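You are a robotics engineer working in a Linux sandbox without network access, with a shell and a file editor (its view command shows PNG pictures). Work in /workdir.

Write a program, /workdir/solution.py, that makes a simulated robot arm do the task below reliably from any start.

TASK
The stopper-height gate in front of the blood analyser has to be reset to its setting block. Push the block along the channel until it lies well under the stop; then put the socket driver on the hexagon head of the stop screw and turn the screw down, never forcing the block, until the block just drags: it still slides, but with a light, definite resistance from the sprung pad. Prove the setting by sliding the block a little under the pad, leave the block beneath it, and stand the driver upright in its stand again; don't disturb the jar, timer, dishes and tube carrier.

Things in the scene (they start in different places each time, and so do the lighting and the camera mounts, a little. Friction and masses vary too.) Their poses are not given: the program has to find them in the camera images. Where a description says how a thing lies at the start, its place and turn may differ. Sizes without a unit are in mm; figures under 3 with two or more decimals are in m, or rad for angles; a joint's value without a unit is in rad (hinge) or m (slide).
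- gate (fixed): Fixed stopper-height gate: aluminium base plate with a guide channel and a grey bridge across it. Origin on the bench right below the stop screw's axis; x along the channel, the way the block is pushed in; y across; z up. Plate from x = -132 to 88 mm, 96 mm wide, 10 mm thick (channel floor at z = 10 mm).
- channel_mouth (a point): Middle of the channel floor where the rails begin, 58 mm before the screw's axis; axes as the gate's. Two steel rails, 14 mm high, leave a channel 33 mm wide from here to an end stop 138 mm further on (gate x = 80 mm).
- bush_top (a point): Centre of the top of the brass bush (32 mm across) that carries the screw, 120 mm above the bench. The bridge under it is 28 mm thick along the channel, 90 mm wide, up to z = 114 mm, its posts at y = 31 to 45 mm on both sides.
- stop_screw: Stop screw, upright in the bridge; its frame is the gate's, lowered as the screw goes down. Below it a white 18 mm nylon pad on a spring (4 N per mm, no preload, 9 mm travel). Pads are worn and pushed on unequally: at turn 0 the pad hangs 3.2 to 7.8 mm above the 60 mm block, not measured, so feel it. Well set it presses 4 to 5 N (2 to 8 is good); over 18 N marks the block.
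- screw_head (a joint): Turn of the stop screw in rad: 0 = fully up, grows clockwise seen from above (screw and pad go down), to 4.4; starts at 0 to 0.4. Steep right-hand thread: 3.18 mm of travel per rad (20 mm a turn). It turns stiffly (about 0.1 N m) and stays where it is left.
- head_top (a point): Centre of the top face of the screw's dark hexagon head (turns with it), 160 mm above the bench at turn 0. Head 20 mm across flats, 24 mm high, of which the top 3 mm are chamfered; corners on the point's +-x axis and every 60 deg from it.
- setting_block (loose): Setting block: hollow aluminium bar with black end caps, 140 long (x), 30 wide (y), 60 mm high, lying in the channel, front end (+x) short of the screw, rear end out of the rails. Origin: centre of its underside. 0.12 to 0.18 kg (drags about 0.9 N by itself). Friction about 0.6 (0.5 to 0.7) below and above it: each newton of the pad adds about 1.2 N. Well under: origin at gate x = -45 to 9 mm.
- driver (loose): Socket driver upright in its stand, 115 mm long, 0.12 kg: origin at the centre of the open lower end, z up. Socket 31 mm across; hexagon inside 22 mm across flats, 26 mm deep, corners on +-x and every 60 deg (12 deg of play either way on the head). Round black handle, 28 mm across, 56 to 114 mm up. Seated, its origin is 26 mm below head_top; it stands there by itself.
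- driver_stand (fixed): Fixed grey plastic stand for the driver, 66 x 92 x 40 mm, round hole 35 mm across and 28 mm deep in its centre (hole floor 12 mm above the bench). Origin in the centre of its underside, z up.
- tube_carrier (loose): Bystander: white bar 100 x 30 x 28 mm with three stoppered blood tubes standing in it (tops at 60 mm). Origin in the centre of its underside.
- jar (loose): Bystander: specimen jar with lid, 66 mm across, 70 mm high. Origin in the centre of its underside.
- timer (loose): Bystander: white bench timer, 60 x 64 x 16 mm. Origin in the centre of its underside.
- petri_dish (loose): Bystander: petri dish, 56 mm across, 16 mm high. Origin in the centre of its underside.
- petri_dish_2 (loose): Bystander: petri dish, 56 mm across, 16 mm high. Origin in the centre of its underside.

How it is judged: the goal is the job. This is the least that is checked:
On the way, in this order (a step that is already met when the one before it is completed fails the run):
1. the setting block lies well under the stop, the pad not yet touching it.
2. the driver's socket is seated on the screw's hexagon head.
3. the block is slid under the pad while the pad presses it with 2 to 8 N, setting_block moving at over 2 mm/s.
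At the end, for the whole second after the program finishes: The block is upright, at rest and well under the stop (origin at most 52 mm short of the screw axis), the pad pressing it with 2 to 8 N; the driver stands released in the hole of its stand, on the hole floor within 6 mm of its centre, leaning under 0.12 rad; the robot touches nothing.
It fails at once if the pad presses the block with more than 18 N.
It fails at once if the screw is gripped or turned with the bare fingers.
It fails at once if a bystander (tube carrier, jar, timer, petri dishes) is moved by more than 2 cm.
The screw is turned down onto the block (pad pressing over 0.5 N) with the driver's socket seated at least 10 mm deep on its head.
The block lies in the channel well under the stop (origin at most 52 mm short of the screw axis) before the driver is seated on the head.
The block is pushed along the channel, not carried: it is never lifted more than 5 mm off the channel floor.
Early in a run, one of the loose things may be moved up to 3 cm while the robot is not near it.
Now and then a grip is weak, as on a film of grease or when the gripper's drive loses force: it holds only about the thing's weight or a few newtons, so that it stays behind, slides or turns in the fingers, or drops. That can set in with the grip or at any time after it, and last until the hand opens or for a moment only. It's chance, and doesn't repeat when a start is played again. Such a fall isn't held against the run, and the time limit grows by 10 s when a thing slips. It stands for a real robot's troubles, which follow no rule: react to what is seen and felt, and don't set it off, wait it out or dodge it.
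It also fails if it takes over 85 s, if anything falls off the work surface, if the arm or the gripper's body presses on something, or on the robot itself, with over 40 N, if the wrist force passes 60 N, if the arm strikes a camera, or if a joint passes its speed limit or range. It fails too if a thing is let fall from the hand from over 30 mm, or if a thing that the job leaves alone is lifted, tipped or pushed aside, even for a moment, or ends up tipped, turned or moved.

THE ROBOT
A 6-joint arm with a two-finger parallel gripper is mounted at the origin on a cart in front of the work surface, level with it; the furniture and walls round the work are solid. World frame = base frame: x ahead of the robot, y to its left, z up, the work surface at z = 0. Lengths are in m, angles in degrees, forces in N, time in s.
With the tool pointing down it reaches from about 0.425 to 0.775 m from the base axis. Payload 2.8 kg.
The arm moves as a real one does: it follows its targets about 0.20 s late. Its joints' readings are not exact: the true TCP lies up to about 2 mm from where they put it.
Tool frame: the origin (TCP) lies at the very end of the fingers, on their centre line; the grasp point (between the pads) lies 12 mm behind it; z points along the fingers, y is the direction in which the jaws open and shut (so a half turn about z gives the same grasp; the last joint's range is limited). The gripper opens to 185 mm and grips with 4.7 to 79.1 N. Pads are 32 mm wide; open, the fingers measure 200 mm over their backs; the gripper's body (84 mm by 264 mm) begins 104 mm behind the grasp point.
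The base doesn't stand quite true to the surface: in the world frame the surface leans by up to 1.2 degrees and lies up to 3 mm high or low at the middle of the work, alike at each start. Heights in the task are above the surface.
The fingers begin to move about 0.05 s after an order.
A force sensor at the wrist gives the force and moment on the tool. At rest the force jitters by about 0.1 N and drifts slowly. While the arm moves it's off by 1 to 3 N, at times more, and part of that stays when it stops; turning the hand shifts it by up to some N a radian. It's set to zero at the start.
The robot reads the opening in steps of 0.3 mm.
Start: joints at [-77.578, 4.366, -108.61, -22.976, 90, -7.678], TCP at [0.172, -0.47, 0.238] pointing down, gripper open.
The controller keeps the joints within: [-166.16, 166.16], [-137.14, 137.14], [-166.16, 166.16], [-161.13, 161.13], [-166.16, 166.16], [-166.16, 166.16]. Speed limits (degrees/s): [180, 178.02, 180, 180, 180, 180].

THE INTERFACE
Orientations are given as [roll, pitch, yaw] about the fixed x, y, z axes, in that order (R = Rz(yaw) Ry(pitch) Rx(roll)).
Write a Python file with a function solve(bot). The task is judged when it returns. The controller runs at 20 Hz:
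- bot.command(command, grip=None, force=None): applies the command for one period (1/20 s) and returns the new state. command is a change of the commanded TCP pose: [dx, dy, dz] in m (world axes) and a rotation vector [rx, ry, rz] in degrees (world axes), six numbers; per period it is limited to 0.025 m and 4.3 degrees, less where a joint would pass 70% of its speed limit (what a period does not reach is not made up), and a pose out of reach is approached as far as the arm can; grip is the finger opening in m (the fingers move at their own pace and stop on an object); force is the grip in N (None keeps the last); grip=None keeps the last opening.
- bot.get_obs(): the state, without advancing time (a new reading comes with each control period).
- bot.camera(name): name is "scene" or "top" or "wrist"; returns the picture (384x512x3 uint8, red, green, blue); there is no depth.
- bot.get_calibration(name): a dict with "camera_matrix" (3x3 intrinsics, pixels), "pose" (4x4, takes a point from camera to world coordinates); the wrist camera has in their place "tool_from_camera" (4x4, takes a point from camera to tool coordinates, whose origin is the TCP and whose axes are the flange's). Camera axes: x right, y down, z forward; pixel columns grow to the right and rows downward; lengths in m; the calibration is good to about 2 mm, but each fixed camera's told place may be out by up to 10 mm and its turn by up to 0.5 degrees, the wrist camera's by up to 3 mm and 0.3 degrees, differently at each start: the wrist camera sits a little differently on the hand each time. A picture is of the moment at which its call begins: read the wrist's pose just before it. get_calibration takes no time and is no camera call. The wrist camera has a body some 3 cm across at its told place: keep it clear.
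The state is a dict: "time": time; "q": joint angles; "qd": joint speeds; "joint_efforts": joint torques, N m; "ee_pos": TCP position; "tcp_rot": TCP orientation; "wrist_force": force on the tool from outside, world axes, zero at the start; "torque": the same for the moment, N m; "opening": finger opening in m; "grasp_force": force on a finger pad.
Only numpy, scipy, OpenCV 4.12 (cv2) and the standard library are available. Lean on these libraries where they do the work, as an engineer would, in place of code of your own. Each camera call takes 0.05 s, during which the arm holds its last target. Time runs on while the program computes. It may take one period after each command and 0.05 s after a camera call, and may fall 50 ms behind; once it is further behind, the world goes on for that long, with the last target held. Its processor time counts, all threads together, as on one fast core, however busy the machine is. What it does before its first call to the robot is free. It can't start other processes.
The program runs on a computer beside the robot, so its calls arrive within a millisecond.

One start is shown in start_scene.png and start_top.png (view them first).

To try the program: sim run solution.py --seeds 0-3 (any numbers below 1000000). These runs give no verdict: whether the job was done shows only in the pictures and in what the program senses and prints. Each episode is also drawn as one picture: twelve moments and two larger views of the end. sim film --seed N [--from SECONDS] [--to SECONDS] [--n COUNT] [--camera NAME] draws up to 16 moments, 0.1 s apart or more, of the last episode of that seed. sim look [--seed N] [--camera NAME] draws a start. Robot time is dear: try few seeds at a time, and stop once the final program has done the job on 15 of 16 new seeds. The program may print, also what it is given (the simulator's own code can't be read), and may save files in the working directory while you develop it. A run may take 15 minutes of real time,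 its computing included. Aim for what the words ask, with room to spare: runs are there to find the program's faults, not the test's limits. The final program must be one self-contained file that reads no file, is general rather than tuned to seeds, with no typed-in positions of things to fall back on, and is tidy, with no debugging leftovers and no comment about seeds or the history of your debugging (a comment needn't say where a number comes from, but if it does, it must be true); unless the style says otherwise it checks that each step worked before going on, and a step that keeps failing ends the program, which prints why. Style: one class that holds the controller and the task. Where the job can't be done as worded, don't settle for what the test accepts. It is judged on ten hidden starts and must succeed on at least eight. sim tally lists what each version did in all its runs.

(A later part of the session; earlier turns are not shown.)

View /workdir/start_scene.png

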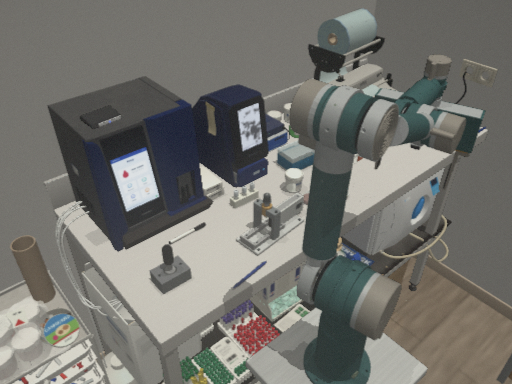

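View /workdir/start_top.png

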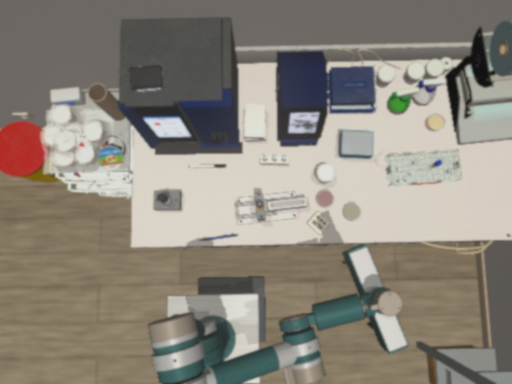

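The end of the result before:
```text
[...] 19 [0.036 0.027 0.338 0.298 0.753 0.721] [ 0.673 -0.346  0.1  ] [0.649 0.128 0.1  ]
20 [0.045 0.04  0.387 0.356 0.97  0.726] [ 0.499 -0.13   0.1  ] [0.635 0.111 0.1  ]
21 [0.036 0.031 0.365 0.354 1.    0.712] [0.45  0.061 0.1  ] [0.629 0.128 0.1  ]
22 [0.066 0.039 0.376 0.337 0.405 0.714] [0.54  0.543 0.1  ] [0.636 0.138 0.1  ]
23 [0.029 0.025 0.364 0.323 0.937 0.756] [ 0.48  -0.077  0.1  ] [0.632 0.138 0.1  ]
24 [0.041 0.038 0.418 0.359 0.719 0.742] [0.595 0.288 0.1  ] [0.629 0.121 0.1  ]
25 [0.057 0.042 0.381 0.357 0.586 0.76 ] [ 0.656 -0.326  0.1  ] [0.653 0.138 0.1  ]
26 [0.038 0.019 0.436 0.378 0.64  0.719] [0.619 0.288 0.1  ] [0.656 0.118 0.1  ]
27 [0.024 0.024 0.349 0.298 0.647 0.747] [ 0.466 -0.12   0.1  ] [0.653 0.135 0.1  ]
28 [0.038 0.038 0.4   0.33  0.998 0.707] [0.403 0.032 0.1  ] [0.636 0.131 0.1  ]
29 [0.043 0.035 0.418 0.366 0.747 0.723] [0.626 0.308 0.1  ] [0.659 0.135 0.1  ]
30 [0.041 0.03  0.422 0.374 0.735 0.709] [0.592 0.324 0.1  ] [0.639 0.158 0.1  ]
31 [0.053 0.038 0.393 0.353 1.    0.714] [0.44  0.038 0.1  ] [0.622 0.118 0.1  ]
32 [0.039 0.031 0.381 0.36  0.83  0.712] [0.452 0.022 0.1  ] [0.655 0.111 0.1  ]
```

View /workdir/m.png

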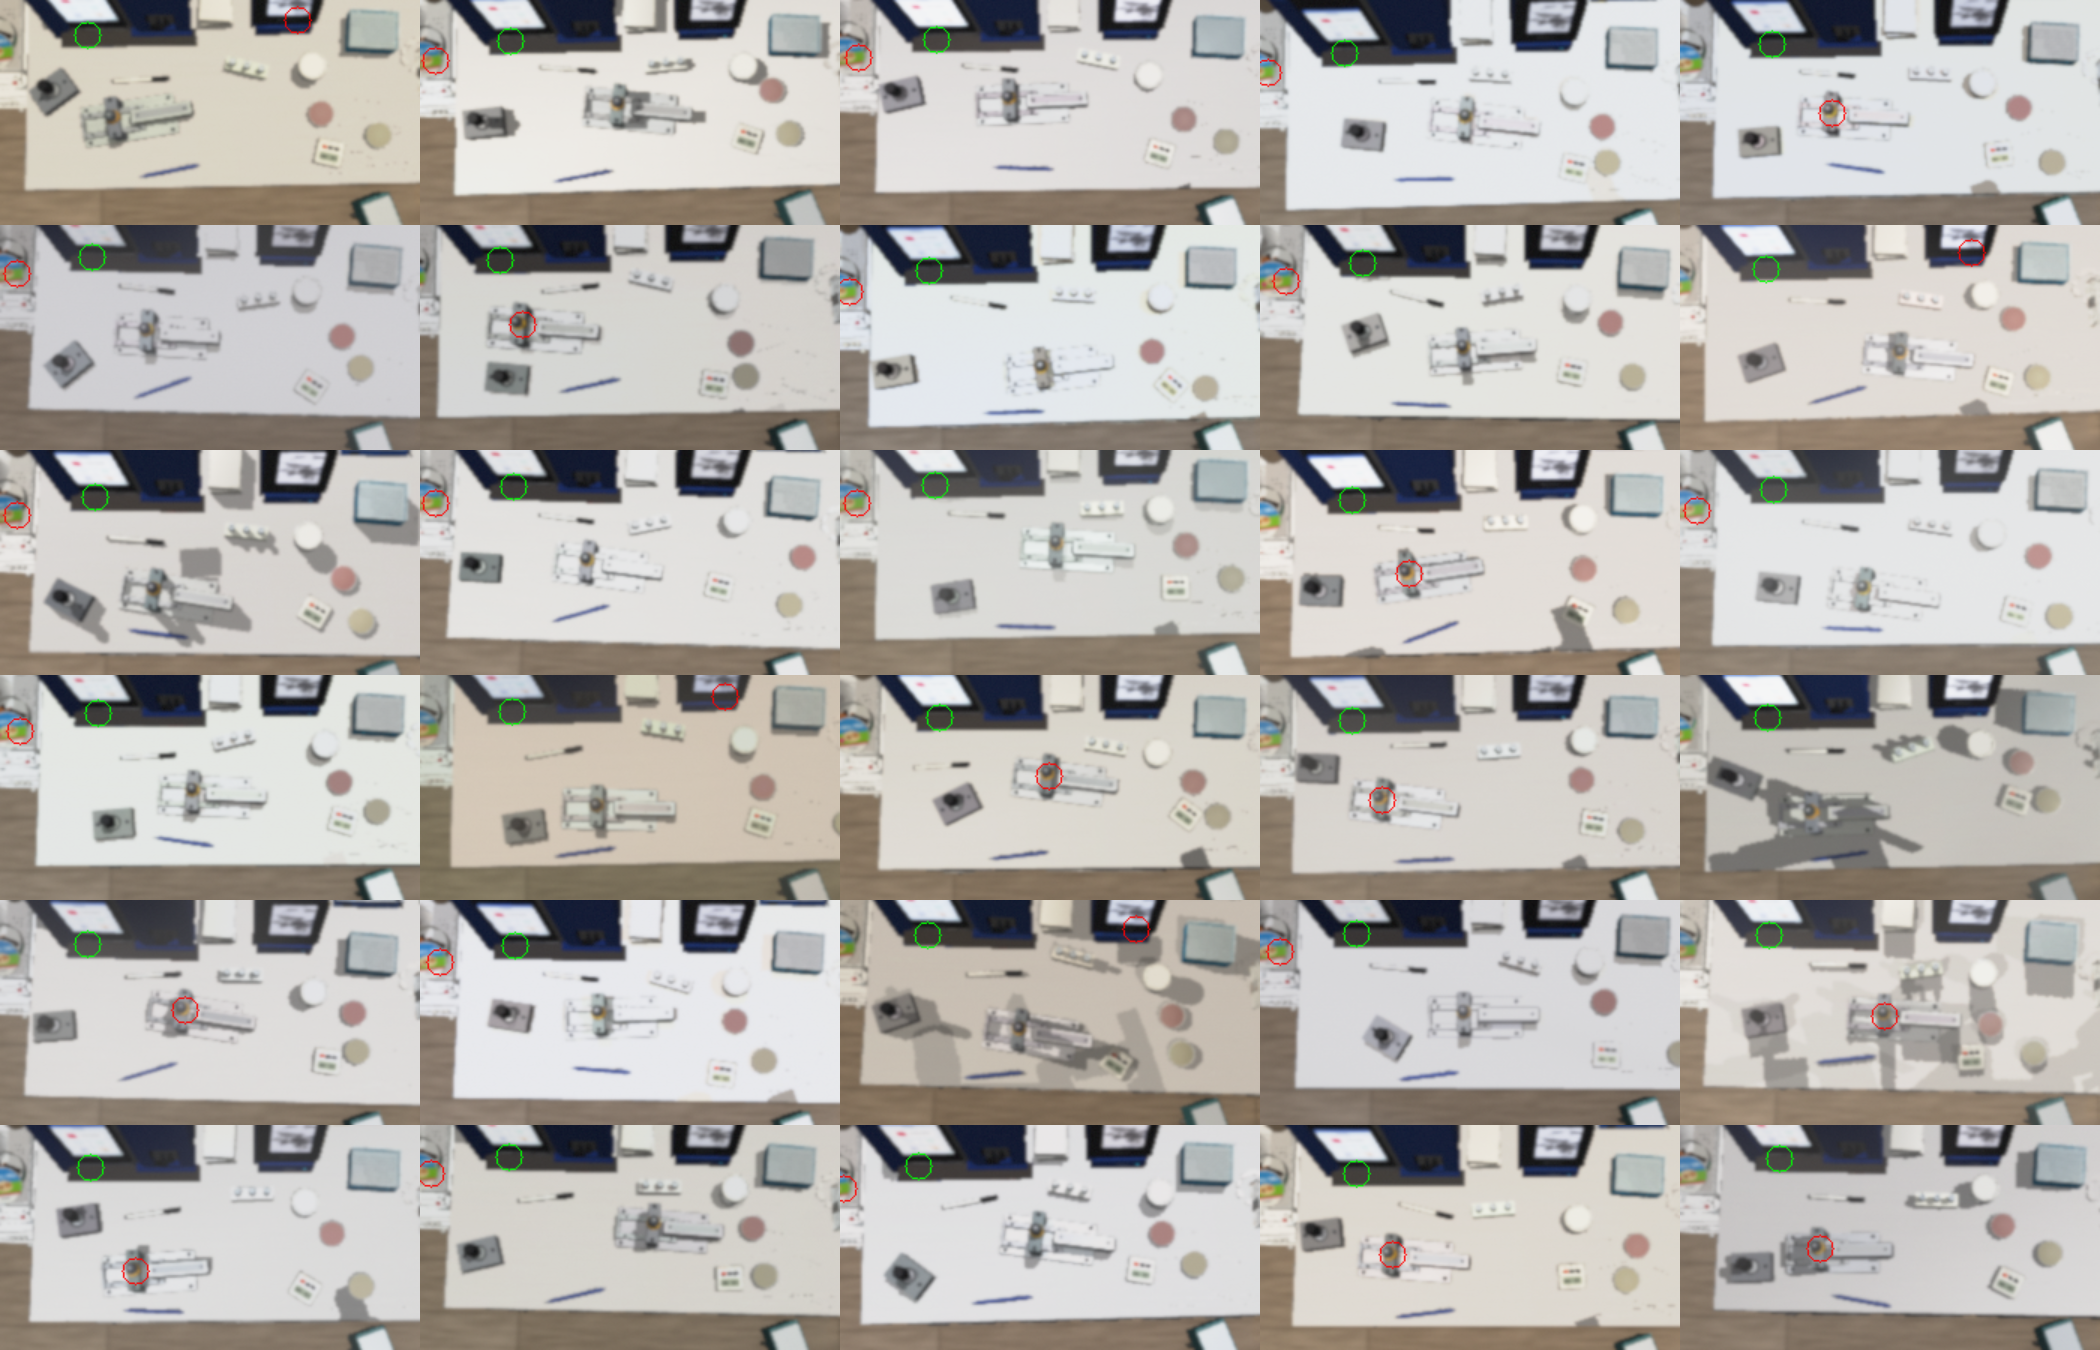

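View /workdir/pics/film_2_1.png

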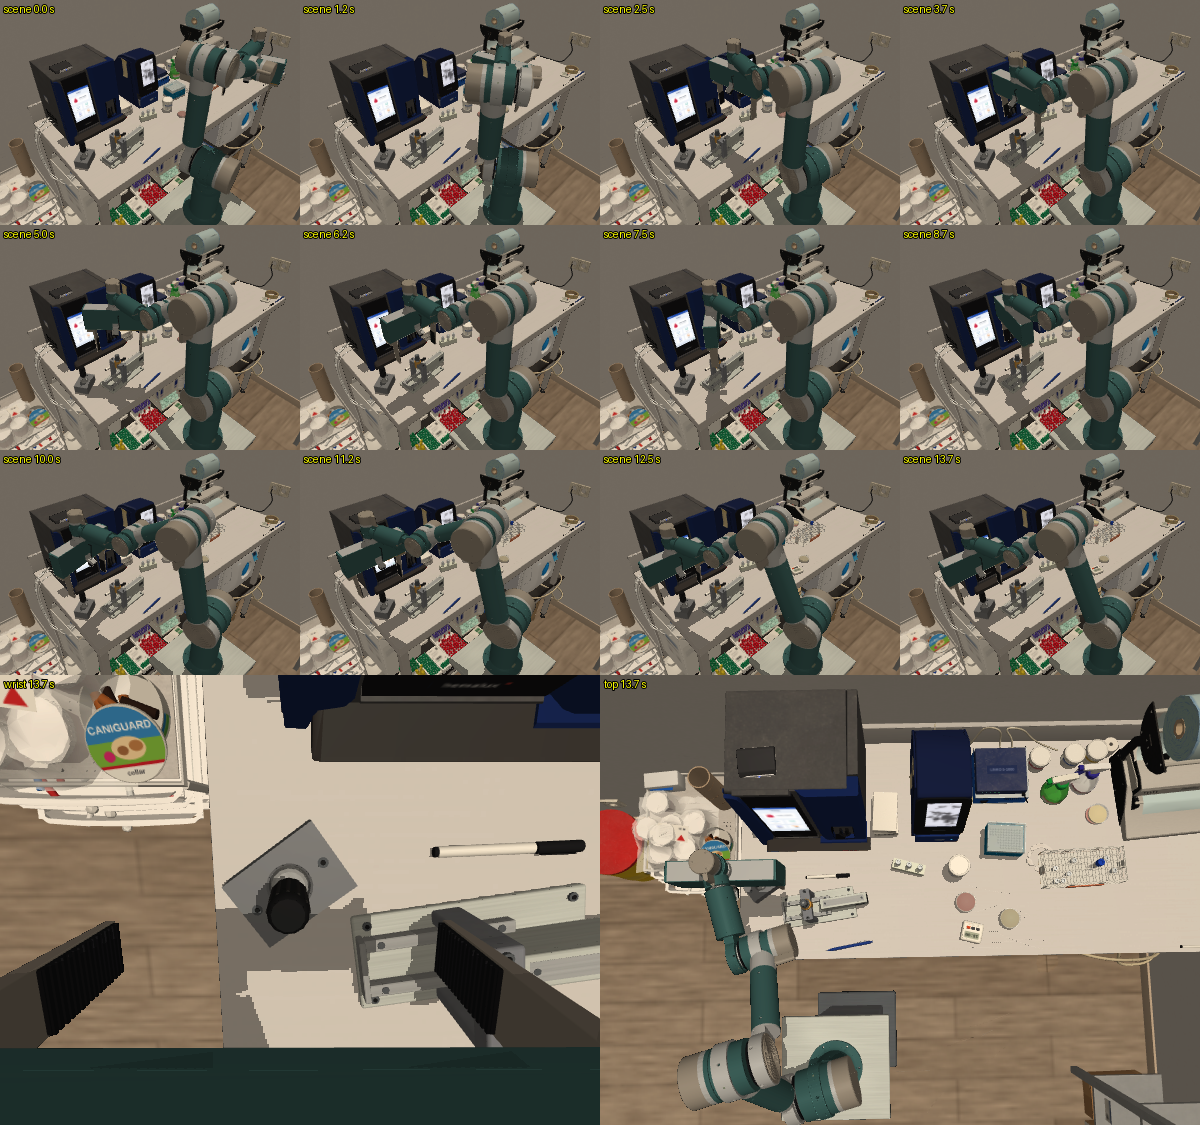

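```bash
cd /workdir; cat > a2.py <<'E'
import numpy as np,cv2,pickle,time
from scipy import ndimage
D=pickle.load(open('d/p1.pkl','rb'));K=D['cal']['top']['camera_matrix'];T=D['cal']['top']['pose']
v,u=np.mgrid[:384,:512];d=np.stack([u,v,u*0+1],-1)@np.linalg.inv(K).T@T[:3,:3].T;P=T[:3,3]+d*((.1-T[2,3])/d[...,2:])
r=np.hypot(P[...,0],P[...,1]);reach=(r>.36)&(r<.8)&(P[...,0]>.3)
out=[]
for i in list(range(1,7))+list(range(9,33)):
    b=cv2.imread(f'pics/look_{i}.png');im=b[:,:,::-1].astype(np.float32)
    im=im/np.percentile(im[reach],75,axis=0);g=im.max(2)
    bl=lambda a,s:cv2.GaussianBlur(a,(0,0),s)
    ring=lambda r:np.stack([ndimage.shift(g,np.round([r*np.sin(a),r*np.cos(a)]),order=0) for a in np.arange(16)*np.pi/8])
    core=bl(g,2);mid=np.median(ring(9),0);far=np.percentile(ring(24),45,0)
    ss=np.clip(mid-core,0,1)*np.clip(far-mid,0,1)*np.clip(1-core,0,1)*np.clip(1-4*bl(np.ptp(im,axis=2),5),0,1)*reach
    ss=bl(ss,1)
    c=np.unravel_index(ss.argmax(),g.shape);s2=ss*(np.hypot(v-c[0],u-c[1])>20);a=np.unravel_index(s2.argmax(),g.shape)
    print(i,np.round([ss.max(),s2.max(),core[c],mid[c],far[c]],3),P[c].round(3),P[a].round(3))
    cv2.circle(b,(int(a[1]),int(a[0])),9,(0,0,255));cv2.circle(b,(int(c[1]),int(c[0])),9,(0,255,0));out.append(b[120:270,110:390])
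cv2.imwrite('m.png',np.vstack([np.hstack(out[i:i+5]) for i in range(0,30,5)]))
E
python3 a2.py
```

View /workdir/m.png

```text
1 [0.12  0.104 0.125 0.564 0.994] [ 0.692 -0.244  0.1  ] [0.536 0.227 0.1  ]
2 [0.114 0.094 0.115 0.549 0.921] [ 0.678 -0.25   0.1  ] [0.466 0.203 0.1  ]
3 [0.124 0.09  0.132 0.623 0.973] [ 0.678 -0.26   0.1  ] [0.529 0.207 0.1  ]
4 [0.127 0.096 0.115 0.575 0.94 ] [ 0.672 -0.243  0.1  ] [0.438 0.114 0.1  ]
5 [0.131 0.08  0.107 0.564 0.975] [ 0.689 -0.253  0.1  ] [0.422 0.169 0.1  ]
6 [0.06  0.053 0.343 0.714 1.   ] [0.426 0.193 0.1  ] [ 0.675 -0.253  0.1  ]
9 [0.118 0.105 0.107 0.476 0.923] [ 0.686 -0.23   0.1  ] [0.393 0.146 0.1  ]
10 [0.123 0.076 0.109 0.569 0.953] [ 0.689 -0.247  0.1  ] [ 0.652 -0.349  0.1  ]
11 [0.125 0.092 0.109 0.496 0.937] [ 0.671 -0.273  0.1  ] [0.497 0.111 0.1  ]
12 [0.091 0.053 0.211 0.675 0.994] [ 0.692 -0.23   0.1  ] [0.429 0.166 0.1  ]
13 [0.109 0.099 0.146 0.397 0.983] [ 0.654 -0.259  0.1  ] [0.403 0.192 0.1  ]
14 [0.136 0.102 0.109 0.518 0.994] [ 0.665 -0.253  0.1  ] [0.476 0.213 0.1  ]
15 [0.066 0.054 0.3   0.655 0.976] [ 0.709 -0.261  0.1  ] [0.408 0.094 0.1  ]
16 [0.116 0.101 0.148 0.622 0.989] [ 0.658 -0.253  0.1  ] [0.427 0.212 0.1  ]
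17 [0.06  0.044 0.308 0.645 0.972] [ 0.695 -0.264  0.1  ] [0.428 0.13  0.1  ]
18 [0.127 0.094 0.107 0.537 0.955] [ 0.675 -0.263  0.1  ] [0.401 0.091 0.1  ]
19 [0.059 0.056 0.287 0.619 0.977] [ 0.709 -0.257  0.1  ] [0.395 0.11  0.1  ]
20 [0.114 0.093 0.136 0.692 0.963] [ 0.668 -0.263  0.1  ] [0.45  0.081 0.1  ]
21 [0.106 0.061 0.168 0.665 0.979] [ 0.665 -0.246  0.1  ] [0.536 0.22  0.1  ]
22 [0.103 0.091 0.165 0.556 0.983] [ 0.696 -0.24   0.1  ] [0.506 0.223 0.1  ]
23 [0.068 0.055 0.292 0.53  0.99 ] [ 0.644 -0.246  0.1  ] [0.457 0.226 0.1  ]
24 [0.127 0.087 0.116 0.581 0.98 ] [ 0.647 -0.262  0.1  ] [0.481 0.144 0.1  ]
25 [0.092 0.088 0.153 0.522 0.926] [ 0.682 -0.24   0.1  ] [0.49  0.223 0.1  ]
26 [0.131 0.08  0.106 0.438 0.967] [ 0.685 -0.267  0.1  ] [ 0.665 -0.376  0.1  ]
27 [0.057 0.056 0.373 0.69  1.015] [0.472 0.16  0.1  ] [ 0.699 -0.25   0.1  ]
28 [0.08  0.073 0.28  0.644 1.003] [0.529 0.17  0.1  ] [ 0.661 -0.249  0.1  ]
29 [0.134 0.098 0.112 0.559 0.994] [ 0.678 -0.243  0.1  ] [0.45  0.213 0.1  ]
30 [0.13  0.101 0.109 0.598 0.964] [ 0.696 -0.234  0.1  ] [0.4   0.192 0.1  ]
31 [0.122 0.109 0.132 0.666 0.994] [ 0.651 -0.259  0.1  ] [0.496 0.21  0.1  ]
32 [0.096 0.067 0.195 0.57  0.979] [ 0.675 -0.266  0.1  ] [0.42  0.189 0.1  ]
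```

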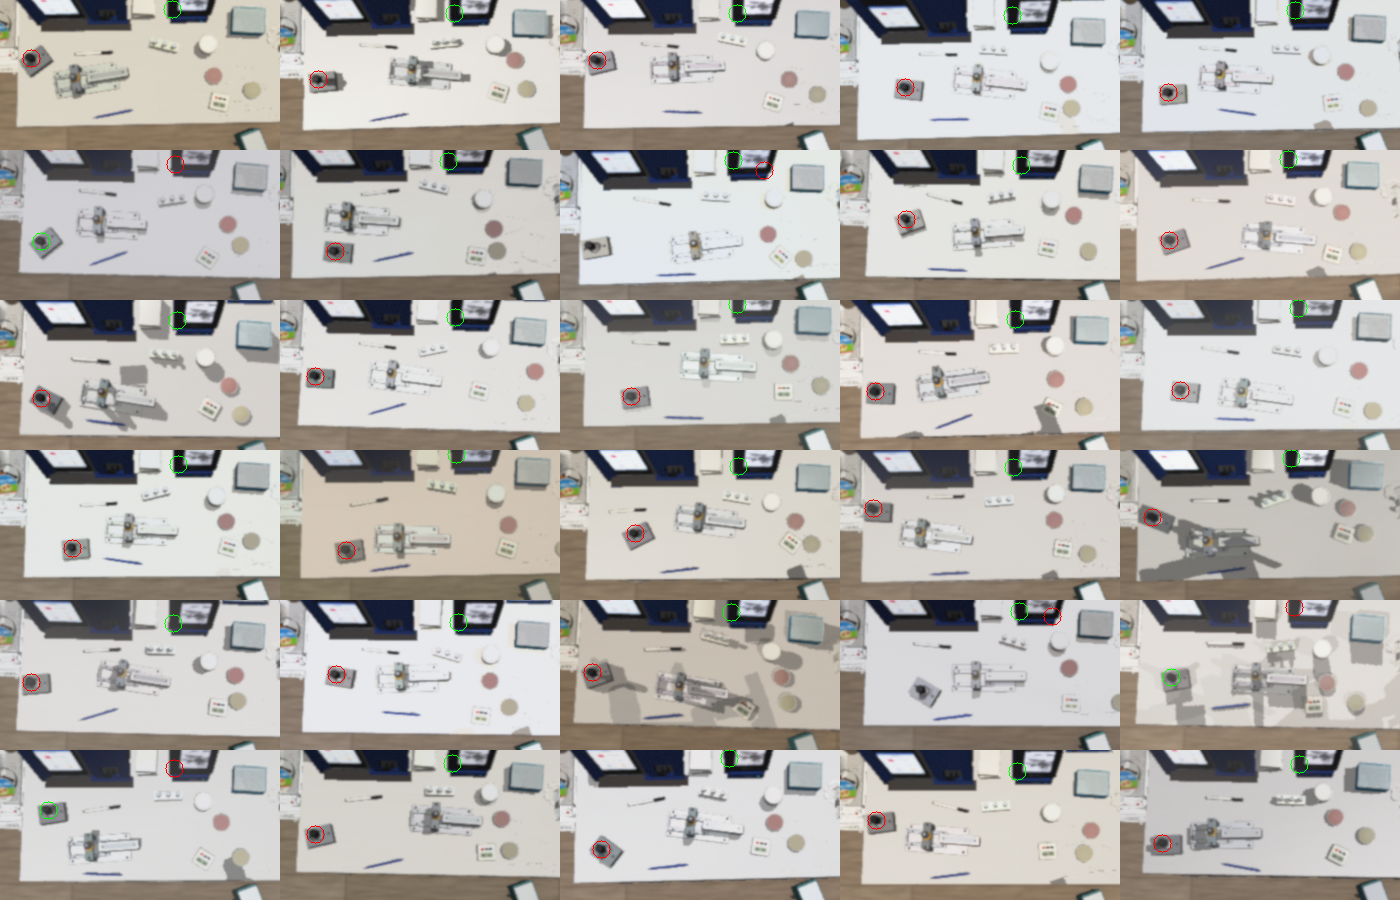

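```bash
cd /workdir; cat > solution.py <<'E'
"""Reset the stopper-height gate to its setting block."""
from collections import namedtuple

import cv2
import numpy as np
from scipy import ndimage
from scipy.optimize import least_squares
from scipy.spatial import cKDTree
from scipy.spatial.transform import Rotation

DT = 0.05
UP = np.array([0.0, 0.0, 1.0])

# Gate and block (m, gate frame). The bolt heads show as dark dots.
GATE_BOLTS = np.array([(x, side * y, z) for side in (-1, 1) for x, y, z in (
    (-0.118, 0.038, 0.012), (0.074, 0.038, 0.012), (-0.0455, 0.0225, 0.0247),
    (0.0648, 0.0225, 0.0247), (0.0, 0.038, 0.1177))])
BUSH_TOP = 0.120
HEAD_TOP = 0.160
HEAD_FLATS = 0.020
BLOCK_HALF = 0.070
BLOCK_TOP = 0.070
BLOCK_DOT_SPAN = 0.108

# Driver and stand (m).
HANDLE_RINGS = ((0.0125, 0.057), (0.014, 0.070), (0.014, 0.110), (0.012, 0.114))
GRIP_HEIGHT = 0.066
SOCKET_DEPTH = 0.026
STAND_TOP = 0.040
STAND_FLOOR = 0.012
STAND_BOLT_SPAN = 0.068

FINGER_HALF = 0.016
OPEN = 0.064
GRIP_FORCE = 45.0

View = namedtuple("View", "rgb log tcp rot")


def grid(*axes):
    return np.stack(np.meshgrid(*axes, indexing="ij"), -1).reshape(-1, len(axes))


def span(half, step):
    return np.arange(-half, half + step / 2, step)


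def spin(degrees):
    return Rotation.from_euler("z", degrees, degrees=True)


def sample(image, pixels):
    return ndimage.map_coordinates(image, [pixels[..., 1], pixels[..., 0]], order=1, mode="nearest")


class GateSetter:
    def __init__(self, bot):
        self.bot = bot
        self.obs = bot.get_obs()
        self.pos = np.array(self.obs["ee_pos"])
        self.rot = Rotation.from_euler("xyz", self.obs["tcp_rot"], degrees=True)
        self.yaw = self.obs["tcp_rot"][2]
        self.tilt = Rotation.identity()
        wrist = bot.get_calibration("wrist")
        self.told_matrix = np.array(wrist["camera_matrix"])
        self.told_mount = np.array(wrist["tool_from_camera"])
        self.sightings = []
        self.adopt(np.zeros(13))

    # ---- geometry

    def adopt(self, fit):
        self.fit = np.array(fit)
        self.origin = self.fit[:3]
        self.lean = Rotation.from_rotvec([fit[3], fit[4], 0])
        self.gate_yaw = np.degrees(fit[5])
        self.axes = (self.lean * spin(self.gate_yaw)).as_matrix()
        self.eye = self.told_mount[:3, 3] + fit[6:9]
        self.eye_axes = self.told_mount[:3, :3] @ Rotation.from_rotvec(fit[9:12]).as_matrix()
        self.focal = self.told_matrix[0, 0] * (1 + fit[12])

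    def to_world(self, points):
        return np.asarray(points) @ self.axes.T + self.origin

    def to_gate(self, points):
        return (np.asarray(points) - self.origin) @ self.axes

    def project(self, view, points):
        cam = ((self.to_world(points) - view.tcp) @ view.rot - self.eye) @ self.eye_axes
        return cam[..., :2] / cam[..., 2:] * self.focal + self.told_matrix[:2, 2]

    def eye_of(self, view):
        return self.to_gate(view.tcp + view.rot @ self.eye)

    def unproject(self, view, pixels, height):
        rays = np.c_[(pixels - self.told_matrix[:2, 2]) / self.focal, np.ones(len(pixels))]
        rays = rays @ (view.rot @ self.eye_axes).T @ self.axes
        eye = self.eye_of(view)
        return eye + rays * (height - eye[2]) / rays[:, 2:]

    # ---- vision

    def look(self):
        obs = self.bot.get_obs()
        rgb = self.bot.camera("wrist")
        log = np.log(cv2.cvtColor(rgb.astype(np.float32), cv2.COLOR_RGB2GRAY) + 12)
        rot = Rotation.from_euler("xyz", obs["tcp_rot"], degrees=True).as_matrix()
        return View(rgb, log, np.array(obs["ee_pos"]), rot)

    @staticmethod
    def dark_dots(view):
        smooth = cv2.GaussianBlur(view.log, (0, 0), 1.7)
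        xx, yy, xy = (cv2.Sobel(smooth, -1, *order) for order in ((2, 0), (0, 2), (1, 1)))
        power = np.sqrt(np.maximum(xx * yy - xy * xy, 0)) * (xx > 0)
        peak = (power == cv2.dilate(power, np.ones((7, 7)))) & (power > np.maximum(0.025, 0.42 * (xx + yy)))
        v, u = np.array(np.nonzero(peak[1:-1, 1:-1])) + 1
        top = power[v, u]
        shift = [0.5 * (a - b) / (a + b - 2 * top - 1e-9) for a, b in (
            (power[v, u - 1], power[v, u + 1]), (power[v - 1, u], power[v + 1, u]))]
        return np.c_[u + shift[0], v + shift[1]], top

    def best_pattern(self, view, dots, patterns):
        blank = np.ones(view.log.shape, np.uint8)
        blank[tuple(np.rint(dots).astype(int).T[::-1])] = 0
        near = np.exp(-cv2.distanceTransform(blank, cv2.DIST_L2, 3) ** 2 / 18)
        pixels = self.project(view, patterns)
        score = sample(near, pixels).sum(1)
        return patterns[score.argmax()], score.max()

    def spot_gate(self, view):
        hsv = cv2.cvtColor(cv2.blur(view.rgb, (3, 3)), cv2.COLOR_RGB2HSV)
        brass = cv2.dilate(cv2.inRange(hsv, (10, 140, 45), (28, 255, 255)), np.ones((5, 5)))
        _, _, stats, centres = cv2.connectedComponentsWithStats(brass)
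        dots, _ = self.dark_dots(view)
        turned = GATE_BOLTS @ spin(np.arange(0, 360, 2)).inv().as_matrix()
        shifts = grid(span(0.015, 0.003), span(0.015, 0.003), [-BUSH_TOP])
        largest = np.argsort(-stats[1:, cv2.CC_STAT_AREA])[:6] + 1
        found = [self.best_pattern(view, dots, np.concatenate([turned + s for s in bush + shifts]))
                 for bush in self.unproject(view, centres[largest], BUSH_TOP)]
        blank = self.fit
        for bolts, _ in sorted(found, key=lambda f: -f[1]):
            along, centre = bolts[1] - bolts[0], (bolts[4] + bolts[9]) / 2
            self.adopt(np.r_[centre[:2], 0, 0, 0, np.arctan2(along[1], along[0]), np.zeros(7)])
            if self.refine_gate(view, needed=7):
                return True
        self.adopt(blank)
        return False

    def refine_gate(self, view, needed=4):
        dots, _ = self.dark_dots(view)
        tree, before = cKDTree(dots), self.fit
        shifts = grid(span(0.009, 0.0015), span(0.009, 0.0015), span(0.006, 0.003))
        bolts, _ = self.best_pattern(view, dots, GATE_BOLTS + shifts[:, None])
        prior = 0.25 / np.array([np.inf, np.inf, 0.005, 0.015, 0.015, np.inf] + [0.002] * 3 + [0.004] * 4)

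        def errors(fit):
            self.adopt(fit)
            return np.concatenate([(self.project(v, p) - px).ravel() for v, p, px in sightings] + [prior * fit])

        for tolerance in (4.0, 1.2):
            distance, index = tree.query(self.project(view, bolts))
            seen = distance < tolerance
            if seen.sum() < needed:
                self.adopt(before)
                return False
            sightings = self.sightings + [(view, GATE_BOLTS[seen], dots[index[seen]])]
            self.adopt(least_squares(errors, self.fit, loss="soft_l1", f_scale=0.4, x_scale=0.003,
                                     ftol=1e-4, max_nfev=25).x)
            bolts = GATE_BOLTS
        self.sightings = sightings
        return True

    def dot_pair(self, view, height, length, plausible):
        dots, power = self.dark_dots(view)
        points = self.unproject(view, dots, height)
        a, b = np.triu_indices(len(points), 1)
        middle, along = (points[a] + points[b]) / 2, points[a] - points[b]
        misfit = np.abs(np.linalg.norm(along, axis=1) / length - 1)
        score = np.minimum(power[a], power[b]) * (1 - misfit / 0.03) * plausible(middle, along)
        if not np.any(score > 0):
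            return None
        return middle[score.argmax()], along[score.argmax()] / length

    def see_block(self, view):
        pair = self.dot_pair(view, BLOCK_TOP, BLOCK_DOT_SPAN, lambda middle, along: (
            (np.abs(middle[:, 1]) < 0.008) & (np.abs(along[:, 1]) < 0.015)
            & (middle[:, 0] > -0.17) & (middle[:, 0] < -0.04)))
        if pair is None:
            return None
        return pair[0] - BLOCK_HALF * pair[1] * np.sign(pair[1][0])

    def see_driver(self, view, guess, shifts):
        angle = np.linspace(0, 2 * np.pi, 60, endpoint=False)
        circle = np.c_[np.cos(angle), np.sin(angle)]
        skin = guess + np.vstack([np.c_[r * circle, np.full(len(circle), z)] for r, z in HANDLE_RINGS])
        outline = skin[(self.project(view, skin) @ circle.T).argmax(0)]
        pixels = self.project(view, outline + shifts[:, None])
        smooth = cv2.GaussianBlur(view.log, (0, 0), 0.8)
        step = sample(smooth, pixels + circle) - sample(smooth, pixels - circle)
        score = np.sqrt(np.clip(step - 0.03, 0, 0.7)).mean(1)
        return guess + shifts[score.argmax()], score.max()

    def see_screw_turn(self, views):
        turns = np.arange(-10.0, 50.0)
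        normal = np.radians(30 + 60 * np.arange(6) - turns[:, None])[..., None]
        out = np.stack([np.cos(normal), np.sin(normal), 0 * normal], -1)
        flats = out * HEAD_FLATS / 2 + np.cross(UP, out) * span(0.005, 0.001)[:, None]
        score = np.zeros(len(turns))
        for view in views:
            for drop in (0.0035, 0.0245):
                edge = flats + UP * (HEAD_TOP - drop)
                outer, inner = (sample(view.log, self.project(view, edge + s * out)) for s in (0.0006, -0.0006))
                score += np.abs((outer - inner).mean(2)).sum(1)
        self.hexscore = score
        return turns[score.argmax()]

    def driver_candidates(self):
        calibration = self.bot.get_calibration("top")
        pose, matrix = np.array(calibration["pose"]), np.array(calibration["camera_matrix"])
        image = self.bot.camera("top").astype(np.float32)
        v, u = np.indices(image.shape[:2])
        rays = np.dstack([u, v, np.ones_like(u)]) @ (pose[:3, :3] @ np.linalg.inv(matrix)).T
        world = pose[:3, 3] + rays * (0.1 - pose[2, 3]) / rays[..., 2:]
        reach = (np.hypot(world[..., 0], world[..., 1]) < 0.8) & (world[..., 0] > 0.3)
        image /= np.percentile(image[reach], 75, axis=0)
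        value = image.max(2)
        colour = cv2.GaussianBlur(value - image.min(2), (0, 0), 4)
        core = cv2.GaussianBlur(value, (0, 0), 2)
        angle = np.arange(24) * np.pi / 12
        circle = np.c_[np.cos(angle), np.sin(angle)] * matrix[0, 0] / pose[2, 3]
        found = []
        for v, u in np.argwhere((core == cv2.erode(core, np.ones((15, 15)))) & reach & (core < 0.6)):
            stand = np.median(sample(value, (u, v) + 0.03 * circle))
            bench = np.percentile(sample(value, (u, v) + 0.085 * circle), 70)
            area = cv2.floodFill(core.copy(), None, (int(u), int(v)), 2, 1, 0.12, 4 | cv2.FLOODFILL_FIXED_RANGE)[0]
            if area < 400 and core[v, u] < stand < bench and colour[v, u] < 0.15:
                found.append(((stand - core[v, u]) * (bench - stand) * (1 - core[v, u]), world[v, u]))
        self.cand = sorted(found, key=lambda f: -f[0])
        return [place for _, place in sorted(found, key=lambda f: -f[0])]

    # ---- motion

    @property
    def tcp(self):
        return self.to_gate(self.obs["ee_pos"])

    @property
    def target(self):
        return self.to_gate(self.pos)

    @property
    def wrench(self):
        return np.r_[self.obs["wrist_force"] @ self.axes, self.obs["torque"] @ self.axes[:, 2]]

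    def step(self, place, yaw=None, grip=None, force=None):
        self.yaw = self.yaw if yaw is None else yaw
        self.tilt = Rotation.from_rotvec(0.8 * self.tilt.as_rotvec() + 0.2 * self.lean.as_rotvec())
        pos = self.to_world(place)
        rot = self.tilt * Rotation.from_euler("xyz", [180, 0, self.yaw], degrees=True)
        change = np.r_[pos - self.pos, (rot * self.rot.inv()).as_rotvec(degrees=True)]
        self.obs = self.bot.command(change, grip=grip, force=force)
        self.pos, self.rot = pos, rot

    def hold(self, seconds, **hand):
        readings = []
        for _ in range(round(seconds / DT)):
            self.step(self.target, **hand)
            readings.append(self.wrench)
        return np.mean(readings, 0)

    def move(self, *places, yaw=None, speed=0.3, settle=0.35, **hand):
        yaw = self.yaw if yaw is None else yaw
        places = np.array([self.target, *places])
        run = np.r_[0, np.cumsum(np.linalg.norm(np.diff(places, axis=0), axis=1) + 1e-9)]
        count = int(np.ceil(max(run[-1] / speed, abs(yaw - self.yaw) / 75, 0.2) / DT))
        share = np.linspace(0, 1, count + 1)
        path = np.c_[np.array([np.interp(share * run[-1], run, c) for c in places.T]).T,
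                     self.yaw + share * (yaw - self.yaw)]
        path = ndimage.uniform_filter1d(np.pad(path, ((2, 2), (0, 0)), "edge"), 5, axis=0, mode="nearest")
        for point in path[1:]:
            self.step(point[:3], point[3], **hand)
            if np.linalg.norm(self.wrench[:3]) > 30:
                raise RuntimeError("the hand ran into something")
        if settle:
            self.hold(settle)
E
cat > a3.py <<'E'
import pickle,time
from solution import *
np.set_printoptions(precision=2,suppress=True,linewidth=160)
D=pickle.load(open('d/p1.pkl','rb'))
class B:
    i=0
    def get_obs(s):return D['views'][s.i][0]
    def camera(s,n):return D['views'][s.i][1] if n=='wrist' else s.top
    def get_calibration(s,n):return D['cal'][n]
b=B();g=GateSetter(b);V=[]
for i in list(range(1,7))+list(range(9,33)):
    b.top=cv2.imread(f'pics/look_{i}.png')[:,:,::-1];t=time.time();g.driver_candidates();print(i,[(round(float(s),3),p[:2]) for s,p in g.cand[:2]],round(time.time()-t,2))
for b.i in range(6):V.append(g.look())
t=time.time();print(g.spot_gate(V[1]),time.time()-t,g.fit*1e3)
for v in [V[0]]+V[2:]:t=time.time();print(g.refine_gate(v),len(g.sightings[-1][1]),round(time.time()-t,2),g.fit*1e3,g.see_block(v))
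for v in V[:4]:print(g.see_screw_turn([v]),g.hexscore[::4])
for v in V[2:]:
    p,s=g.see_driver(v,np.array([.138,-.092,.012]),grid(span(.02,.001),span(.02,.001),[0]));p,s=g.see_driver(v,p,grid(span(.001,.0002),span(.001,.0002),[0]))
    q=g.dot_pair(v,.041,.068,lambda m,a:np.linalg.norm((m-p)[:,:2],axis=1)<.005);print(p*1e3,s,q and q[0]*1e3)
E
python3 a3.py
```

```text
1 [(0.16, array([ 0.69, -0.25])), (0.128, array([0.54, 0.23]))] 0.05
2 [(0.151, array([ 0.67, -0.25])), (0.143, array([ 0.74, -0.25]))] 0.04
3 [(0.164, array([ 0.67, -0.26])), (0.163, array([ 0.72, -0.26]))] 0.04
4 [(0.159, array([ 0.65, -0.25])), (0.135, array([ 0.71, -0.25]))] 0.03
5 [(0.155, array([ 0.66, -0.25])), (0.131, array([ 0.73, -0.26]))] 0.03
6 [(0.07, array([0.43, 0.19])), (0.023, array([0.49, 0.01]))] 0.03
9 [(0.174, array([ 0.69, -0.23])), (0.126, array([0.39, 0.15]))] 0.03
10 [(0.159, array([ 0.66, -0.25])), (0.123, array([ 0.73, -0.25]))] 0.03
11 [(0.156, array([ 0.66, -0.28])), (0.131, array([ 0.73, -0.28]))] 0.03
12 [(0.098, array([ 0.74, -0.23])), (0.059, array([0.43, 0.16]))] 0.03
13 [(0.156, array([ 0.64, -0.27])), (0.127, array([ 0.71, -0.27]))] 0.03
14 [(0.172, array([ 0.66, -0.26])), (0.152, array([ 0.72, -0.26]))] 0.03
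15 [(0.061, array([0.41, 0.09])), (0.004, array([ 0.52, -0.14]))] 0.03
16 [(0.154, array([ 0.65, -0.26])), (0.127, array([ 0.72, -0.26]))] 0.03
17 [(0.048, array([0.43, 0.13])), (0.009, array([0.64, 0.28]))] 0.03
18 [(0.178, array([ 0.73, -0.27])), (0.167, array([ 0.67, -0.27]))] 0.03
19 [(0.066, array([0.4 , 0.11])), (0.024, array([ 0.43, -0.06]))] 0.03
20 [(0.161, array([ 0.72, -0.27])), (0.151, array([ 0.66, -0.27]))] 0.03
21 [(0.115, array([ 0.73, -0.25])), (0.069, array([0.53, 0.22]))] 0.03
22 [(0.142, array([ 0.67, -0.24])), (0.109, array([0.51, 0.22]))] 0.03
23 [(0.06, array([0.46, 0.23])), (0.023, array([ 0.48, -0.06]))] 0.03
24 [(0.157, array([ 0.71, -0.27])), (0.15, array([ 0.64, -0.27]))] 0.03
25 [(0.157, array([ 0.67, -0.24])), (0.129, array([ 0.73, -0.25]))] 0.03
26 [(0.146, array([ 0.73, -0.27])), (0.082, array([0.43, 0.06]))] 0.03
27 [(0.067, array([0.47, 0.16])), (0.021, array([ 0.47, -0.12]))] 0.03
28 [(0.095, array([0.53, 0.17])), (0.034, array([0.41, 0.03]))] 0.03
29 [(0.174, array([ 0.68, -0.25])), (0.161, array([ 0.73, -0.25]))] 0.03
30 [(0.165, array([ 0.67, -0.24])), (0.125, array([ 0.74, -0.24]))] 0.03
31 [(0.172, array([ 0.7 , -0.26])), (0.155, array([ 0.65, -0.26]))] 0.03
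32 [(0.077, array([0.42, 0.19])), (0.031, array([ 0.59, -0.45]))] 0.03
True 0.045995235443115234 [ 478.67   69.86    1.56   13.05   -4.83 1718.16   -0.      0.      0.25    0.85    0.49    0.12    0.43]
True 7 0.01 [ 479.15   70.15    1.1    14.58   -5.29 1715.31    0.     -0.      0.17    0.64   -0.82    2.31    2.53] [-0.17  0.    0.07]
True 9 0.02 [ 475.71   67.81    1.3    13.83   -5.54 1715.14    1.39    3.62    0.2     1.25   -0.37    2.1     1.38] [-0.17 -0.    0.07]
True 9 0.01 [ 475.68   67.79    0.79   13.15   -2.78 1714.51    2.      2.87    0.11    0.07    1.51    3.35    2.81] [-0.17  0.    0.07]
True 7 0.02 [ 475.69   67.78    0.54   12.46   -2.36 1713.86    2.09    2.66    0.05   -0.03    2.19    4.07    2.98] None
True 6 0.02 [ 475.69   67.77    0.55   12.32   -2.46 1713.79    2.08    2.71    0.05   -0.01    2.07    4.13    2.96] None
11.0 [1.28 1.4  1.71 2.07 2.44 2.67 2.62 2.29 1.96 1.71 1.45 1.35 1.27 1.21 1.23]
12.0 [1.69 1.78 2.   2.31 2.61 2.92 2.96 2.71 2.35 1.94 1.71 1.62 1.53 1.55 1.6 ]
12.0 [0.85 1.04 1.32 1.61 1.96 2.22 2.26 2.15 1.88 1.61 1.4  1.12 1.   0.94 0.83]
13.0 [1.58 1.64 1.73 1.98 2.22 2.47 2.62 2.45 2.02 1.64 1.43 1.41 1.41 1.5  1.52]
[137.8 -92.4  12. ] 0.76664144 [137.93 -91.87  41.  ]
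[138.4 -91.8  12. ] 0.471941 [138.29 -92.4   41.  ]
[138.6 -93.   12. ] 0.65494573 [138.53 -92.56  41.  ]
[138.4 -93.2  12. ] 0.7041078 [138.43 -92.65  41.  ]
```

```bash
cd /workdir; python3 - <<'E'
s=open('solution.py').read()
s=s.replace("""value = image.max(2)
        colour = cv2.GaussianBlur(value - image.min(2), (0, 0), 4)""","""value = image.min(2)
        colour = cv2.GaussianBlur(image.max(2) - value, (0, 0), 4)""")
open('solution.py','w').write(s)
E
python3 a3.py | head -30
cp solution.py p2.py; cat >> p2.py <<'E'

import pickle
class X(GateSetter):
    L=[];V=[];tag=''
    def step(s,*a,**k):
        super().step(*a,**k);s.L.append((s.tag,np.r_[s.obs['time'],s.target*1e3,s.tcp*1e3,s.yaw,s.obs['tcp_rot'][2],s.wrench*[1,1,1,100],s.obs['opening']*1e3,s.obs['grasp_force']]))
    def look(s):
        v=super().look();s.V.append(tuple(v));return v
def solve(bot):
  np.set_printoptions(precision=4,suppress=True,linewidth=160)
  s=X(bot)
  try:
    c=s.driver_candidates()
    s.move([.4,-.28,.24],[.46,-.02,.24],yaw=-90,speed=.38)
    v=s.look();assert s.spot_gate(v);r=s.see_block(v);print(r,s.fit)
    py=s.gate_yaw-180
    s.tag='toblock';s.move([r[0]-.028,r[1],.2],[r[0]-.028,r[1],.038],yaw=py,grip=0,force=20)
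    s.tag='push';s.hold(.3);s.move([-.130,0,.038],speed=.05);s.move([-.124,0,.038],speed=.01);s.move([-.134,0,.038])
    s.tag='';s.move([-.134,0,.19],[-.03,0,.19],grip=.12);v=s.look();s.refine_gate(v);print(s.see_block(v))
    s.move([0,0,.19],yaw=py+100);v2=s.look();s.refine_gate(v2);t0=s.see_screw_turn([v,v2]);print(t0,s.fit)
    d=s.to_gate(c[0]-[.03,0,0]);s.move([d[0],d[1],.19]);v=s.look();s.refine_gate(v)
    d=s.to_gate(c[0]);d[2]=.012;p,_=s.see_driver(v,d,grid(span(.03,.001),span(.03,.001),[0]));p,sc=s.see_driver(v,p,grid(span(.001,.0002),span(.001,.0002),[0]));print(d,p,sc)
    s.tag='pick';s.move(p+UP*.15,p+UP*GRIP_HEIGHT,grip=OPEN);v=s.look();print(s.see_driver(v,p,grid(span(.003,.0003),span(.003,.0003),[0])))
    s.hold(1,grip=0,force=30);s.look();s.tag=''
    s.move(p+UP*.25,[0,0,.262]);s.look();s.move([0,0,.229]);s.look()
    s.tag='seat';b=s.hold(.3)
    while (s.wrench-b)[2]<3 and s.target[2]>.2:s.step(s.target-UP*.0003)
    for i in range(90):
        w=s.wrench-b
        s.step(s.target+UP*np.clip((w[2]-4)*.00002,-.0005,.0005),s.yaw-.6*(i>15))
    s.tag='sink'
    while (s.wrench-b)[2]<4 and s.target[2]>.19:s.step(s.target-UP*.0005)
    s.hold(.5);s.move(s.tcp+UP*.001);s.look()
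    s.tag='turn'
    for i in range(50):s.step(s.target,s.yaw-1.5)
    s.hold(.5);s.tag='rel';s.hold(.6,grip=OPEN);s.look()
  finally:
    pickle.dump((s.L,s.V,s.fit),open('d/p2.pkl','wb'))
    V=[cv2.resize(v[0][40:320,130:400,::-1],None,fx=1.6,fy=1.6,interpolation=cv2.INTER_CUBIC) for v in s.V];V+=[V[0]*0]*10
    cv2.imwrite('m.png',np.vstack([np.hstack(V[i:i+4]) for i in (0,4,8)]))
E
sim run p2.py --seeds 2
python3 -c "
import pickle
L=pickle.load(open('d/p2.pkl','rb'))[0]
for t,r in L[::2]:
  if t and t!='toblock':print(t,' '.join('%.1f'%x for x in r))"
```

View /workdir/m.png

```text
1 [(0.137, array([0.54, 0.23])), (0.054, array([0.46, 0.08]))] 0.05
2 [(0.112, array([0.47, 0.2 ])), (0.066, array([0.46, 0.15]))] 0.04
3 [(0.12, array([0.53, 0.21])), (0.047, array([ 0.51, -0.05]))] 0.04
4 [(0.112, array([0.44, 0.11])), (0.032, array([ 0.46, -0.12]))] 0.03
5 [(0.108, array([0.42, 0.17])), (0.043, array([ 0.48, -0.  ]))] 0.03
6 [(0.073, array([0.43, 0.19])), (0.033, array([0.49, 0.  ]))] 0.04
9 [(0.122, array([0.39, 0.15])), (0.086, array([0.51, 0.1 ]))] 0.04
10 [(0.105, array([0.41, 0.23])), (0.044, array([ 0.41, -0.12]))] 0.04
11 [(0.104, array([0.5 , 0.11])), (0.048, array([ 0.45, -0.12]))] 0.04
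12 [(0.061, array([0.43, 0.16])), (0.024, array([ 0.44, -0.15]))] 0.03
13 [(0.131, array([0.4 , 0.19])), (0.063, array([ 0.42, -0.01]))] 0.03
14 [(0.13, array([0.48, 0.21])), (0.02, array([ 0.57, -0.5 ]))] 0.04
15 [(0.062, array([0.41, 0.09])), (0.018, array([ 0.61, -0.5 ]))] 0.04
16 [(0.127, array([0.43, 0.21])), (0.049, array([0.46, 0.01]))] 0.03
17 [(0.05, array([0.43, 0.13])), (0.023, array([ 0.42, -0.08]))] 0.03
18 [(0.113, array([0.4 , 0.09])), (0.051, array([ 0.47, -0.09]))] 0.04
19 [(0.067, array([0.4 , 0.11])), (0.036, array([ 0.43, -0.06]))] 0.04
20 [(0.122, array([0.45, 0.08])), (0.053, array([ 0.51, -0.13]))] 0.03
21 [(0.07, array([0.53, 0.22])), (0.034, array([0.45, 0.06]))] 0.03
22 [(0.114, array([0.51, 0.22])), (0.021, array([0.42, 0.03]))] 0.04
23 [(0.061, array([0.46, 0.23])), (0.034, array([ 0.55, -0.5 ]))] 0.04
24 [(0.108, array([0.48, 0.14])), (0.051, array([ 0.47, -0.07]))] 0.04
25 [(0.129, array([0.49, 0.22])), (0.046, array([ 0.44, -0.07]))] 0.03
26 [(0.089, array([0.43, 0.06])), (0.045, array([ 0.59, -0.52]))] 0.03
27 [(0.068, array([0.47, 0.16])), (0.03, array([ 0.47, -0.12]))] 0.03
28 [(0.097, array([0.53, 0.17])), (0.052, array([0.41, 0.03]))] 0.03
29 [(0.133, array([0.45, 0.21])), (0.053, array([ 0.5 , -0.18]))] 0.03
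30 [(0.125, array([0.4 , 0.19])), (0.043, array([ 0.59, -0.46]))] 0.03
31 [(0.135, array([0.5 , 0.21])), (0.059, array([0.44, 0.04]))] 0.03
32 [(0.078, array([0.42, 0.19])), (0.052, array([ 0.59, -0.46]))] 0.03
seed 2: stopped at 2.15 s: the program stopped with an error, or used up its computing time (2.15 s)
  peaks (forces smoothed over 0.04 s; joint_speed as a share of its limit): {'wrist_N': 1.96, 'joint_speed': 0.33}
  printed:
    Traceback (most recent call last):
      File "/workdir/p2.py", line 302, in solve
        s.tag='toblock';s.move([r[0]-.028,r[1],.2],[r[0]-.028,r[1],.038],yaw=py,grip=0,force=20)
                                ~^^^
    TypeError: 'NoneType' object is not subscriptable
    
    During handling of the above exception, another exception occurred:
    
    Traceback (most recent call last):
      File "/workdir/p2.py", line 325, in solve
        cv2.imwrite('m.png',np.vstack([np.hstack(V[i:i+4]) for i in (0,4,8)]))
                            ~~~~~~~~~^^^^^^^^^^^^^^^^^^^^^^^^^^^^^^^^^^^^^^^^
    ValueError: all the input array dimensions except for the concatenation axis must match exactly, but along dimension 1, the array at index 0 has size 1728 and the array at index 2 has size 1296
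    None [ 0.5118 -0.1045 -0.0005  0.0079  0.0015  1.4388  0.     -0.     -0.0001  0.0005 -0.0001 -0.     -0.0019]
seed 2 drawn, picture: /workdir/pics/film_3_2.png
1 run
```

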